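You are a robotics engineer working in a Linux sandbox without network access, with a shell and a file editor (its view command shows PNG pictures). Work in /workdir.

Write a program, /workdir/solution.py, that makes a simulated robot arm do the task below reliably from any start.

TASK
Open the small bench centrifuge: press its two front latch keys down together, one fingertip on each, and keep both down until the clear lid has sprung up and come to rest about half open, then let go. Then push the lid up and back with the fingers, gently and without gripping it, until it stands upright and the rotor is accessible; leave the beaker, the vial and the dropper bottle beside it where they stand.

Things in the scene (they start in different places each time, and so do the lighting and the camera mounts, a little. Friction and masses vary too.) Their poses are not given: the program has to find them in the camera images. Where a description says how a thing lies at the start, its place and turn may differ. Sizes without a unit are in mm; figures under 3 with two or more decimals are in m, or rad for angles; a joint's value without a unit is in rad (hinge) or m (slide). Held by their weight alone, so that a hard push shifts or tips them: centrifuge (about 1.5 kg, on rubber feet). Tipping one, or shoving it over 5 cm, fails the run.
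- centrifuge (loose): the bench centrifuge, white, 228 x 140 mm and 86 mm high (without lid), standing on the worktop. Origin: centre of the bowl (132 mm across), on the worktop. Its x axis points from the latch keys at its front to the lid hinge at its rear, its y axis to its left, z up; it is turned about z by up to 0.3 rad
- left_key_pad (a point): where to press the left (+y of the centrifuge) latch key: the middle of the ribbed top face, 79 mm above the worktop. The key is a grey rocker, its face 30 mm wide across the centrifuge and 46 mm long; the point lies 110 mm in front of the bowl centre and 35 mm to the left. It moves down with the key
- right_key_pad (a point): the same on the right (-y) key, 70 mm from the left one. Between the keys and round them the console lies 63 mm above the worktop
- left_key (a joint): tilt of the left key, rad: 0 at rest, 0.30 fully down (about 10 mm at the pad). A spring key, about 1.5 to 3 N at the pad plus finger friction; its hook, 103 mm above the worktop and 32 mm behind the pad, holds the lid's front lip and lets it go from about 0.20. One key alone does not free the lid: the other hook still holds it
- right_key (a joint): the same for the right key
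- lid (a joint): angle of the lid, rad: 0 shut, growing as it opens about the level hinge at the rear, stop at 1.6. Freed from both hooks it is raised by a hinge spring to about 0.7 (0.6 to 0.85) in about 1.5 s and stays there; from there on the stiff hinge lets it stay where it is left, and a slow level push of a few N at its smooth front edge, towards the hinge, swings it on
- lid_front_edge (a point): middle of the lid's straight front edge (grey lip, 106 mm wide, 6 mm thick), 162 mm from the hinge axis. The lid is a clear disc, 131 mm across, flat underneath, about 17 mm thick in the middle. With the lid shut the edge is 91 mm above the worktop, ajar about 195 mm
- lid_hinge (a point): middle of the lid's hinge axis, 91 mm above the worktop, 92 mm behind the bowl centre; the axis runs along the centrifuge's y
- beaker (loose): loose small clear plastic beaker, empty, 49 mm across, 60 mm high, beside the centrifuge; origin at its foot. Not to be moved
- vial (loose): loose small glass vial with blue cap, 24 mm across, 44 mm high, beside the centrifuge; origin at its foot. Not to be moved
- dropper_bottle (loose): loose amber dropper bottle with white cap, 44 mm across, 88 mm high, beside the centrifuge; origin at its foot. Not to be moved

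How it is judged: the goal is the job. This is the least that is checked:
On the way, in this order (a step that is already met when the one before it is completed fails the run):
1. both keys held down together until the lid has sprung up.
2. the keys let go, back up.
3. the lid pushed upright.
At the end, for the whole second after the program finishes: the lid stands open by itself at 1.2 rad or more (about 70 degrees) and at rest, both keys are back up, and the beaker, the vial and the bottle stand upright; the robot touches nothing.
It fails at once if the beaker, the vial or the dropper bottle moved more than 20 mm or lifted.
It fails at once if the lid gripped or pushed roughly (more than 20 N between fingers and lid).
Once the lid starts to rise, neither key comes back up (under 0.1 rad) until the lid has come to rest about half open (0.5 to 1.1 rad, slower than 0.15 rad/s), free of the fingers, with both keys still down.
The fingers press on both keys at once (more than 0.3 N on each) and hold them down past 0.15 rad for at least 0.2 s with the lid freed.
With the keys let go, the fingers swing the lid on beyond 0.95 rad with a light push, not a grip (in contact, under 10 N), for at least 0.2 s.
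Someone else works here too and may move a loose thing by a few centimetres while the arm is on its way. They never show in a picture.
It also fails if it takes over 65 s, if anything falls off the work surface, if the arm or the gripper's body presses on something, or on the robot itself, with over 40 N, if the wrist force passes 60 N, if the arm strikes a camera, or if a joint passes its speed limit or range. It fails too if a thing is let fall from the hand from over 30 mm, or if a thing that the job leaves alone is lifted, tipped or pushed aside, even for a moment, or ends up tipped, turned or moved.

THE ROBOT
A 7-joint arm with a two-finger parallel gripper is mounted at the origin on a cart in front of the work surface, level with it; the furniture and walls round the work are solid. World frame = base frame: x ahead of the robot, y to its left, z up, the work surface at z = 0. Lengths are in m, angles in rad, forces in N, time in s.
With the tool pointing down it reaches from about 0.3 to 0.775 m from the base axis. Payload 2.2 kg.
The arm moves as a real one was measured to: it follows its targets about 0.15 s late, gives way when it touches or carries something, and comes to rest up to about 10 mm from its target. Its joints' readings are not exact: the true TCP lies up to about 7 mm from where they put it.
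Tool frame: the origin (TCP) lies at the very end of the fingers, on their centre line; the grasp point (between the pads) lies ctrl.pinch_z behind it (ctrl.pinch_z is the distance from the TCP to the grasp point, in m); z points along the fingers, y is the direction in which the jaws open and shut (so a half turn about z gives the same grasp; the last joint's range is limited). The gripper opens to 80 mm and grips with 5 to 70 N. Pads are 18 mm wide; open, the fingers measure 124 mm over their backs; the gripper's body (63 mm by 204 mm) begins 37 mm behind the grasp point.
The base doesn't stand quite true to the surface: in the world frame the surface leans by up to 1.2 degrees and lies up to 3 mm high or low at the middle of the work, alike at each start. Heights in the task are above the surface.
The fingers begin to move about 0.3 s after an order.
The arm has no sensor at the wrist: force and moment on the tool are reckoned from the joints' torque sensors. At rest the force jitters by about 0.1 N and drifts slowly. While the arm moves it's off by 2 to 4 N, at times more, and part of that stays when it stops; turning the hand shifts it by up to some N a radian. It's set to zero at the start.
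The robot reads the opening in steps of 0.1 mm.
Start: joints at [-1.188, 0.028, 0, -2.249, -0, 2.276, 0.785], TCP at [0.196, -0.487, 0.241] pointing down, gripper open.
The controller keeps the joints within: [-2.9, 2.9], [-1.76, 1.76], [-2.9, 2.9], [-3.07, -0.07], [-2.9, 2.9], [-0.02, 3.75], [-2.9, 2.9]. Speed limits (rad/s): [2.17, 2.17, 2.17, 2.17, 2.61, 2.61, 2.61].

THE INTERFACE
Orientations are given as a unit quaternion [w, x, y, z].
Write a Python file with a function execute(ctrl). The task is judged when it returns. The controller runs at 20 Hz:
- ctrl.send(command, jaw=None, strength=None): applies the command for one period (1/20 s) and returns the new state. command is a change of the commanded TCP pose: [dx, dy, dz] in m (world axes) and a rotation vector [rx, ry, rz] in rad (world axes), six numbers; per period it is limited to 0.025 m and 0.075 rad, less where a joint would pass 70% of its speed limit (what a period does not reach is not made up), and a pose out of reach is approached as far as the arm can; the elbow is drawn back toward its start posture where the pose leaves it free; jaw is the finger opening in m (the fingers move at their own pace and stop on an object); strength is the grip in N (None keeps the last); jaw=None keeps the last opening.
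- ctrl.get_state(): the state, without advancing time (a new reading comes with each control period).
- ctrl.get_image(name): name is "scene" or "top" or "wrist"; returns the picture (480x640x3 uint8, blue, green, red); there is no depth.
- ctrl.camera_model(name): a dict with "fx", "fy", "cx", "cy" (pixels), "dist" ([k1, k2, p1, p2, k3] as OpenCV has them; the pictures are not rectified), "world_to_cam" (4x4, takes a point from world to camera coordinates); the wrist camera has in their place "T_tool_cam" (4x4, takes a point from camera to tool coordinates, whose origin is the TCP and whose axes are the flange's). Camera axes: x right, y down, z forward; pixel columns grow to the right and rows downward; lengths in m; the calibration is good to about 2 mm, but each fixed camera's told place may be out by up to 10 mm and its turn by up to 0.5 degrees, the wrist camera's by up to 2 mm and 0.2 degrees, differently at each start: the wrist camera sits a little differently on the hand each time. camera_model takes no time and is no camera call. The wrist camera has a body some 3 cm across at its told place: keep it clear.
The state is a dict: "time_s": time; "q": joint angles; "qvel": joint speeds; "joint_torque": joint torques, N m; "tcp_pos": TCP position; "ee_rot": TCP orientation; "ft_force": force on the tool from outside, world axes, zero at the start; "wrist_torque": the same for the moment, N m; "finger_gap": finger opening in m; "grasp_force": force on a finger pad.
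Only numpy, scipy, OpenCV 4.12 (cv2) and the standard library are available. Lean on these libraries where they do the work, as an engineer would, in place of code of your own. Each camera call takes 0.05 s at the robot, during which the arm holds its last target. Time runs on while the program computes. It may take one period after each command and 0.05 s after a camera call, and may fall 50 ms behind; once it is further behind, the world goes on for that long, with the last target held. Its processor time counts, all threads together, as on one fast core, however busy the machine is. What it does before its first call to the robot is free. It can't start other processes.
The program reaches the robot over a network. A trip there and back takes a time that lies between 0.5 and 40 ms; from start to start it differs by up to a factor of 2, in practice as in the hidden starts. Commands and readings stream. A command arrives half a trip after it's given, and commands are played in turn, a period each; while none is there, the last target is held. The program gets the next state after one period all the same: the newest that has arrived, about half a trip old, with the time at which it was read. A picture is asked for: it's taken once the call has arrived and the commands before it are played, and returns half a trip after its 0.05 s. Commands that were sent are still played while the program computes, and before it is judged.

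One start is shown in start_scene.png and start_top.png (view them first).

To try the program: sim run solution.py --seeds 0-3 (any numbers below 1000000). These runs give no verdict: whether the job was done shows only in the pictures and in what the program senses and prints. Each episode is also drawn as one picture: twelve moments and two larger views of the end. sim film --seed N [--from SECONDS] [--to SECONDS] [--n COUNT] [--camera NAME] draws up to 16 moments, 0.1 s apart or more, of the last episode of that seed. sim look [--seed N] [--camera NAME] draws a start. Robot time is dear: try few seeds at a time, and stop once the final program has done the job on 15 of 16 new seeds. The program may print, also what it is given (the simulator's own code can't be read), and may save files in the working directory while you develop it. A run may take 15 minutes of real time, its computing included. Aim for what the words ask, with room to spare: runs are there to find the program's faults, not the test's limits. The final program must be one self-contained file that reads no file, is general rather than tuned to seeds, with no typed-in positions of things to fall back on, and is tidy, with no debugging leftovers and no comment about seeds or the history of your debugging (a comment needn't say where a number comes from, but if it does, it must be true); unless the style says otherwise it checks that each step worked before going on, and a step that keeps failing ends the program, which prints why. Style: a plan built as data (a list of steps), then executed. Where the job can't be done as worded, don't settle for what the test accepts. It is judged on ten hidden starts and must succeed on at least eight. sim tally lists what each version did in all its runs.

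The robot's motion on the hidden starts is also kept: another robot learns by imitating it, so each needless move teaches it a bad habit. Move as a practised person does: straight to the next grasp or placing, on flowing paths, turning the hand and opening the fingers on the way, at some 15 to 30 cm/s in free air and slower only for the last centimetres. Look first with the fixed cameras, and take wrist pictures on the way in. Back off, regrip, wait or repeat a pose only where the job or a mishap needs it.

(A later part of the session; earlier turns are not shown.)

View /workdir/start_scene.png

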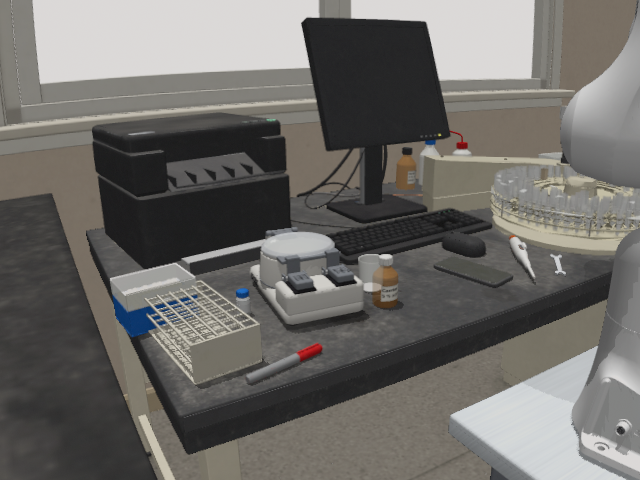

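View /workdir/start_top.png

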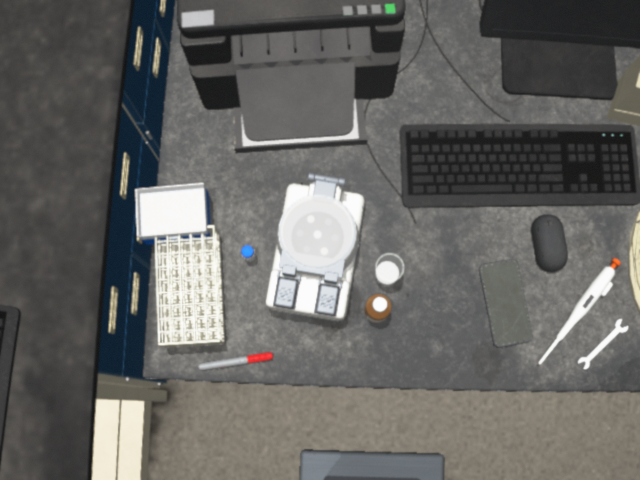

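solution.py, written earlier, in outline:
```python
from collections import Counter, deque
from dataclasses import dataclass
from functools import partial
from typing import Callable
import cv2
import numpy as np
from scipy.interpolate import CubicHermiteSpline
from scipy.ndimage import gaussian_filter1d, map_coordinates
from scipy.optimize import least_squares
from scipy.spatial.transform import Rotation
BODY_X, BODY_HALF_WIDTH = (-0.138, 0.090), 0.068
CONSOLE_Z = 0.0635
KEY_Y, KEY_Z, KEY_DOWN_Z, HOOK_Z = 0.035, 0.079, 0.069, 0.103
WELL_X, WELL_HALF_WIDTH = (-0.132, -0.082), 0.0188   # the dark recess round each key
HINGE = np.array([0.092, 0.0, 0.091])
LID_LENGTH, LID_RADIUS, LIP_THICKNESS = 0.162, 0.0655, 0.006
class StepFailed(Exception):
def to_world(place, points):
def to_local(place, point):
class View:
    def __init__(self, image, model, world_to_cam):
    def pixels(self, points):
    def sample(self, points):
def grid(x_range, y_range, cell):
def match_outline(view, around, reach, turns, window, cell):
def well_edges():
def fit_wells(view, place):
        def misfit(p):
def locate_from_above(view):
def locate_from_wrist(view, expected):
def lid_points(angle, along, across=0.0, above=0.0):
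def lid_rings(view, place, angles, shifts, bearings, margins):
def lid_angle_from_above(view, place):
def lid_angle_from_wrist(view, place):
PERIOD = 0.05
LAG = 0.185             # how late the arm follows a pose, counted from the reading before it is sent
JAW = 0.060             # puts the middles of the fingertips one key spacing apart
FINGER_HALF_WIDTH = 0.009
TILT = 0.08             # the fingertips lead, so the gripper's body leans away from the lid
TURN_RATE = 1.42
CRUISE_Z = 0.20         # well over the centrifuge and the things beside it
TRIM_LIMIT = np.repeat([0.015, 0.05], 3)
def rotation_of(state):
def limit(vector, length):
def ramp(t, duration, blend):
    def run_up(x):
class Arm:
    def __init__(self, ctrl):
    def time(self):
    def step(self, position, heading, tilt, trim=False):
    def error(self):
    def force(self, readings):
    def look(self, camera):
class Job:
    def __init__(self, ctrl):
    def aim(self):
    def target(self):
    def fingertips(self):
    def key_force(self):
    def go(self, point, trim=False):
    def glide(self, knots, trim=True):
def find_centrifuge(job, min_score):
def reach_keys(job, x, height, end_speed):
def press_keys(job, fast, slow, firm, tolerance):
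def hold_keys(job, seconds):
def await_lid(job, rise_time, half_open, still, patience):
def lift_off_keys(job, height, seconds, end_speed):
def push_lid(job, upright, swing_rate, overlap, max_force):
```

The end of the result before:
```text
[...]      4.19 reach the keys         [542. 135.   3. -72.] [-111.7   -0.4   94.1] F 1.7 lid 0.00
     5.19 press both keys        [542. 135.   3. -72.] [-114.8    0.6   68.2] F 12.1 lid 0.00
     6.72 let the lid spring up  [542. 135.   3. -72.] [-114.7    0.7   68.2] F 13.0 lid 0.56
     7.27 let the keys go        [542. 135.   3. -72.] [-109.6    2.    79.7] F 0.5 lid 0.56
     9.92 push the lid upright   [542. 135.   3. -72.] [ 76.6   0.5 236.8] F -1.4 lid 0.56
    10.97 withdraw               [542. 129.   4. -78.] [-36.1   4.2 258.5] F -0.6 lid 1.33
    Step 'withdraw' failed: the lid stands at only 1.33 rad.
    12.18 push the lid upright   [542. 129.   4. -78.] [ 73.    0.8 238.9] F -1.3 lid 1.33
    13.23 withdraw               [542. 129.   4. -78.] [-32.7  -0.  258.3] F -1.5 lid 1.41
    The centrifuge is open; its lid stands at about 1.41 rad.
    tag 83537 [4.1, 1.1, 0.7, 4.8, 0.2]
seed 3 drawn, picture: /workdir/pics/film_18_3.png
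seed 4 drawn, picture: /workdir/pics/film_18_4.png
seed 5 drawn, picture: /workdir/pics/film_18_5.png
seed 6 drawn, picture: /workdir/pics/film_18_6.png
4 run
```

```bash
cd /workdir; cat > v6.py <<'E'
from solution import *
import pickle,sys
np.set_printoptions(precision=1,suppress=True,linewidth=220)
O=[]
for tag in sys.argv[1:]:
    d=pickle.load(open(f'data/run_{tag}.pkl','rb'));pl=d['note']['place'];Rz=Rotation.from_euler('z',pl[3]).as_matrix();tt=d['note']['t']
    t=np.array([s['time_s'] for s,c in d['log']]);F=np.array([s['ft_force'] for s,c in d['log']])@Rz;P=np.array([to_local(pl,s['tcp_pos']) for s,c in d['log']])*1000
    k=(t>tt[1][1])&(t<tt[4][1]);print('Fz',F[k,2],'\nz',P[k,2],'\nFx',F[k,0])
    k=(t>tt[4][1])&(t<tt[6][1]);print('push Fx',F[k,0])
    m=d['cams']['wrist']
    n,s,im,_=[p for p in d['pics'] if p[0]=='wrist'][-1]
    T=np.eye(4);T[:3,:3]=rotation_of(s).as_matrix();T[:3,3]=s['tcp_pos'];v=View(im,m,np.linalg.inv(T@m['T_tool_cam']));im=im.copy()
    r=np.linspace(0,6.28,70)
    for a,c in((1.35,(255,0,0)),(1.545,(0,0,255))):
      for u in v.pixels(to_world(pl,lid_points(a,.092-.0655*np.cos(r),.0655*np.sin(r),-.003))):cv2.circle(im,tuple(u.round().astype(int)),1,c,-1)
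    O.append(cv2.resize(im[280:,140:500],None,fx=2.5,fy=2.5,interpolation=2))
cv2.imwrite('T.png',np.vstack([np.hstack(O[:2]),np.hstack(O[2:4])]))
E
python3 v6.py 59409 61092 4045 83537
```

View /workdir/T.png

```text
Fz [-1.  -0.7  0.3  1.   0.1  0.5 -0.1  0.3  1.7  2.6  4.8  4.8  4.1  3.4  3.6  4.4  6.8 10.4 10.7 11.1 11.4 12.  12.4 12.4 12.7 12.8 12.8 13.1 13.5 13.6 13.7 13.6 13.6 13.7 14.  14.1 14.1 14.5 14.7 14.8 14.7 14.7 14.7
 14.2 14.3 14.2 14.  13.5 13.4 13.2 13.  12.7 12.7 12.5 12.3 12.  10.4  9.   6.1  3.6  2.4  2.  -0.3] 
z [91.1 88.9 86.8 85.1 83.4 81.8 80.2 78.5 76.9 75.4 74.  72.8 71.7 70.8 69.9 69.1 68.3 68.1 68.1 68.1 68.  68.  68.  68.  68.  68.  68.  68.  68.  68.  68.  67.9 68.  68.  67.9 68.  67.9 67.9 68.  68.  67.9 68.  68.
 68.  68.  68.  68.  68.  68.  68.  68.1 68.1 68.1 68.1 68.1 68.1 68.2 68.3 68.5 68.9 69.6 71.2 74.1] 
Fx [-2.8 -3.3 -2.4 -2.6 -2.6 -1.5 -1.8 -1.9 -3.4 -3.3 -4.  -4.7 -4.9 -5.8 -4.4 -3.4 -4.3 -6.8 -6.9 -6.9 -7.1 -7.2 -7.1 -7.2 -7.3 -7.3 -7.2 -7.4 -7.2 -7.3 -7.4 -7.4 -7.5 -7.6 -7.7 -7.7 -7.7 -7.6 -7.9 -7.7 -7.7 -7.8 -7.7
 -7.6 -7.5 -7.3 -7.3 -7.2 -7.3 -7.2 -7.3 -7.2 -7.  -7.1 -7.  -7.2 -7.6 -8.  -7.8 -8.  -8.6 -7.8 -4.9]
push Fx [-0.4 -1.6 -0.8 -0.7 -1.6 -1.1 -1.4 -2.2 -1.8 -0.5 -0.9  0.3 -1.2 -1.4 -1.6 -2.5 -1.7 -0.6 -1.2 -1.6 -2.2 -1.8 -1.6 -2.3 -2.9 -0.7 -1.3 -1.8 -1.9 -3.3 -4.1 -4.7 -4.2 -4.7 -3.1 -4.8 -2.7 -1.7 -3.1 -2.8 -3.  -2.9 -2.6
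 -3.6 -3.9 -3.8 -2.3 -3.2 -3.  -2.3 -2.9 -2.8 -3.1 -4.2 -4.2 -4.4 -3.6 -2.8 -0.8  1.2  2.5  1.4  0.7  2.4 -0.2  0.7  1.7  0.2  0.4 -1.2 -0.9 -1.7 -1. ]
Fz [ 2.2  2.   2.   1.2  1.9  1.2  3.9  3.9  4.   5.5  6.1  6.1  6.1  7.3 11.9 15.6 16.2 17.  17.4 17.9 18.2 18.5 18.7 18.6 18.4 17.9 17.7 17.5 17.1 16.7 16.3 15.8 15.5 15.  14.9 14.5 14.5 14.2 13.5 13.5 13.3 13.5 13.6
 13.8 13.7 13.7 13.7 13.6 13.7 13.6 13.4 13.4 12.5 11.4  9.2  7.3  7.3  6.1  4.7  1.9] 
z [92.5 90.1 87.9 85.9 84.1 82.3 80.6 79.2 77.9 76.6 75.5 74.3 73.3 72.2 71.3 71.  71.  70.9 70.9 70.9 70.9 70.8 70.9 70.9 70.9 70.9 70.9 70.9 70.9 70.9 70.9 71.  71.  71.  71.  71.  71.  71.  71.1 71.1 71.1 71.1 71.1
 71.1 71.1 71.1 71.1 71.1 71.1 71.1 71.1 71.1 71.1 71.2 71.3 71.5 71.9 72.9 74.6 77.5] 
Fx [ 2.7  1.5  3.9  3.4  3.9  3.8  1.5  1.5  1.1  0.3  0.2 -0.  -0.2 -0.2 -0.6 -3.2 -2.8 -3.6 -3.9 -4.5 -4.8 -5.  -5.1 -5.1 -5.1 -5.1 -5.  -5.  -4.8 -5.  -5.1 -5.  -4.8 -4.9 -4.8 -4.3 -4.7 -4.5 -4.2 -4.3 -4.1 -3.9 -3.8
 -4.  -4.  -4.1 -3.9 -3.9 -3.9 -3.8 -3.7 -3.5 -3.3 -3.1 -2.5 -2.7 -2.7 -3.1 -2.   0.3]
push Fx [ 3.6  3.1  0.9  2.1  0.7  1.   2.9  1.4  3.2  3.5  4.7  4.   2.1  2.   2.6  2.4  2.   2.9  2.9  2.1  0.5  2.7  1.4  1.1  1.7  2.   2.2  2.9  1.5  1.2  0.7  1.5 -0.2 -0.5 -0.   0.7 -0.3 -1.2  1.  -0.5 -0.3 -0.3 -0.9
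  1.1  0.6  1.6  1.9  2.8  1.1  1.3  2.8  1.4  0.8  2.4  0.9  1.2  1.7  2.7  4.   3.1  4.1  3.5  2.8  4.1  2.5  4.   3.6  3.5  1.   1.   2.3  2.3  2.2]
Fz [ 0.9  1.2  1.   2.4  3.5  3.6  3.   5.4  5.6  6.4  6.4  6.5  6.6  6.5  6.7  9.6 14.2 15.4 16.4 17.8 19.1 19.9 20.2 20.3 19.6 19.2 18.6 18.4 17.8 17.4 17.3 16.9 16.8 16.7 16.4 16.3 16.2 16.  15.6 15.7 15.  15.  15.1
 15.1 14.9 15.  14.8 14.8 14.7 14.8 14.7 14.8 14.6 14.3 13.6 12.2 10.   7.2  6.3  5.2  2.6  1.3] 
z [90.4 88.4 86.7 85.2 83.7 82.1 80.5 78.8 77.3 75.9 74.6 73.4 72.4 71.3 70.4 69.6 69.3 69.3 69.2 69.2 69.1 69.1 69.  69.1 69.1 69.1 69.1 69.1 69.1 69.1 69.2 69.2 69.2 69.2 69.2 69.2 69.2 69.2 69.3 69.3 69.3 69.3 69.3
 69.3 69.3 69.3 69.3 69.3 69.3 69.3 69.3 69.3 69.3 69.4 69.4 69.5 69.6 69.8 70.3 71.3 73.3 76.6] 
Fx [ 3.4  3.4  3.3  3.2  4.3  3.3  4.1  2.7  3.6  3.1  2.8  2.3  2.3  1.4  0.5 -0.2 -2.8 -3.2 -3.5 -3.9 -4.5 -4.9 -5.2 -5.2 -4.9 -4.9 -4.7 -4.6 -4.4 -4.4 -4.  -3.8 -4.  -3.8 -3.8 -3.7 -3.9 -3.3 -3.4 -3.5 -3.4 -3.6 -3.3
 -3.6 -3.4 -3.1 -3.  -2.9 -3.  -2.9 -2.9 -2.9 -2.9 -2.9 -3.  -2.5 -2.2 -1.5 -2.5 -4.4 -2.2  0.6]
push Fx [ 2.8  3.3  2.1  1.6  1.   1.2  2.   2.2  1.5  4.1  3.9  2.7  0.4  1.8  2.1  2.   2.8  4.2  3.2  3.2  3.4  2.8  1.8  3.1  2.2  0.7  1.   2.8  1.6  2.3  0.4  2.   1.6  1.5  1.3  1.3  1.  -0.4  1.   0.4  1.3  0.5  1.9
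  1.3  1.5  1.6  1.1  0.9  2.4  2.4  2.8  2.4  2.6  2.7  3.   3.2  4.2  4.9  4.6  6.6  4.5  7.3  4.7  6.1  6.6  2.7  4.   4.6  2.9  3.8  3.4  5.   4.7]
Fz [ 1.5  1.4  1.4  0.   0.9 -0.7  1.6  2.4  3.5  3.1  4.3  6.   5.5  5.8  6.4  6.4  6.5  9.  12.5 13.3 14.3 15.3 16.1 16.8 17.5 18.  18.2 18.6 18.6 19.1 19.  18.5 18.3 17.8 17.6 17.1 16.6 16.6 16.1 15.6 15.7 15.6 14.8
 14.8 14.6 14.1 14.  13.7 13.3 13.2 12.6 11.4  9.   7.   5.8  5.5  4.3  2.4] 
z [91.  88.8 86.9 85.2 83.6 82.  80.4 78.7 77.  75.3 73.9 72.6 71.6 70.7 69.9 69.1 68.4 67.7 67.5 67.5 67.5 67.4 67.4 67.3 67.3 67.3 67.3 67.3 67.3 67.3 67.3 67.3 67.3 67.3 67.3 67.3 67.4 67.4 67.4 67.4 67.4 67.5 67.5
 67.5 67.5 67.5 67.5 67.5 67.5 67.5 67.5 67.6 67.8 68.  68.4 69.4 71.3 74.6] 
Fx [  1.4   0.1   0.1  -0.3   0.2   1.1   0.8  -0.5  -2.3  -2.   -3.2  -4.1  -3.6  -4.4  -4.3  -5.4  -4.9  -5.9  -8.   -7.8  -8.1  -8.5  -9.3  -9.8  -9.8 -10.2 -10.4 -10.5 -10.4 -10.5 -10.6 -11.  -10.7 -10.4 -10.6 -10.6
 -10.3 -10.   -9.8  -9.9  -9.6  -9.7  -9.8  -9.6  -9.8  -9.9  -9.5  -9.7  -9.3  -9.3  -9.1  -9.   -8.2  -8.   -9.  -10.   -8.6  -3.7]
push Fx [-0.9 -1.2  0.4 -2.1 -0.7 -1.  -1.5 -1.1 -0.5  0.3  0.4 -1.6 -1.3 -2.  -0.5 -2.4 -2.  -1.9 -1.8 -1.3 -1.3 -1.7 -1.3 -2.2 -1.3 -1.7 -1.4 -2.6 -0.9 -1.6 -2.6 -1.6 -1.8 -0.4 -0.4 -0.4 -0.3 -3.6 -1.3 -0.1 -1.  -0.7  0.1
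 -1.  -1.   0.9 -0.4 -0.  -0.9 -0.6 -1.8 -1.8 -2.3 -1.9 -1.5 -1.6 -2.  -1.1  1.3  2.4  0.9  0.6  0.2  2.2  0.5  0.5 -0.3 -1.2 -1.  -2.3  0.9 -0.1 -0.7]
```

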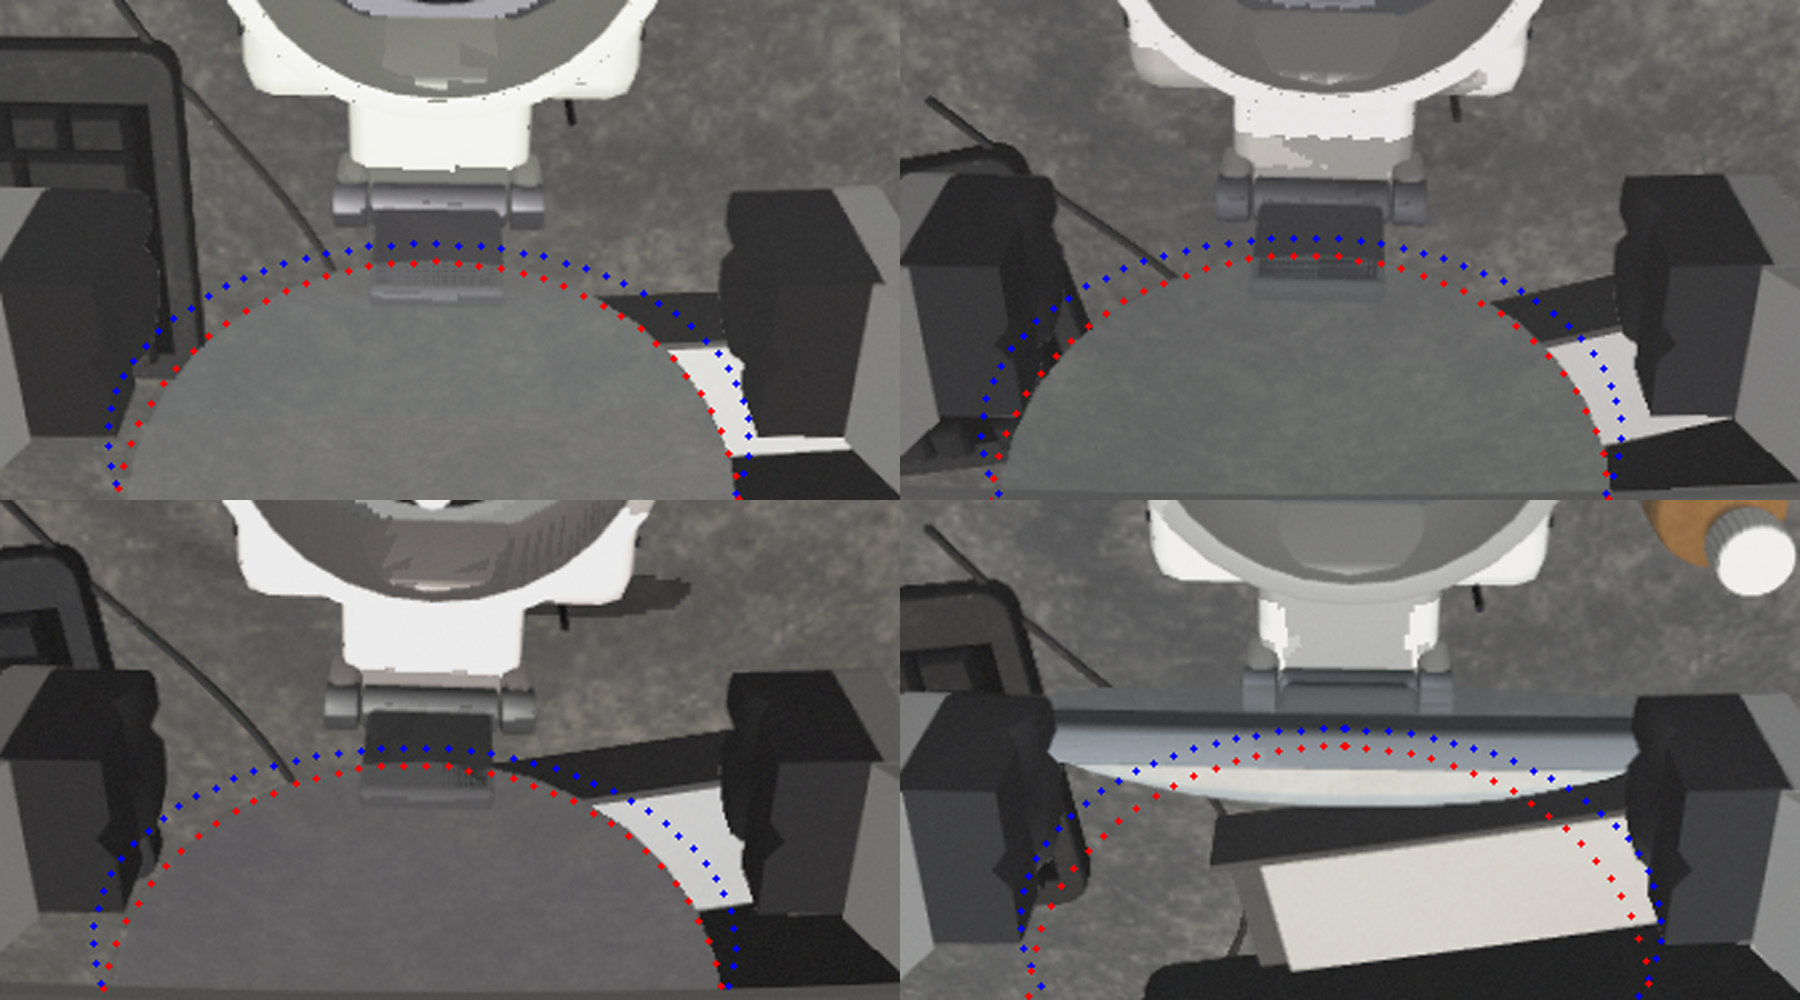

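```bash
cd /workdir; sim film --seed 6 --from 7 --to 11 --n 16 --camera wrist;  sim film --seed 6 --from 5 --to 11 --n 16 --camera scene; ls -t pics | head -3
```

```text
picture: /workdir/pics/part_0_6.png
picture: /workdir/pics/part_1_6.png
part_1_6.png
part_0_6.png
film_18_6.png
```

View /workdir/pics/part_0_6.png

View /workdir/pics/part_1_6.png

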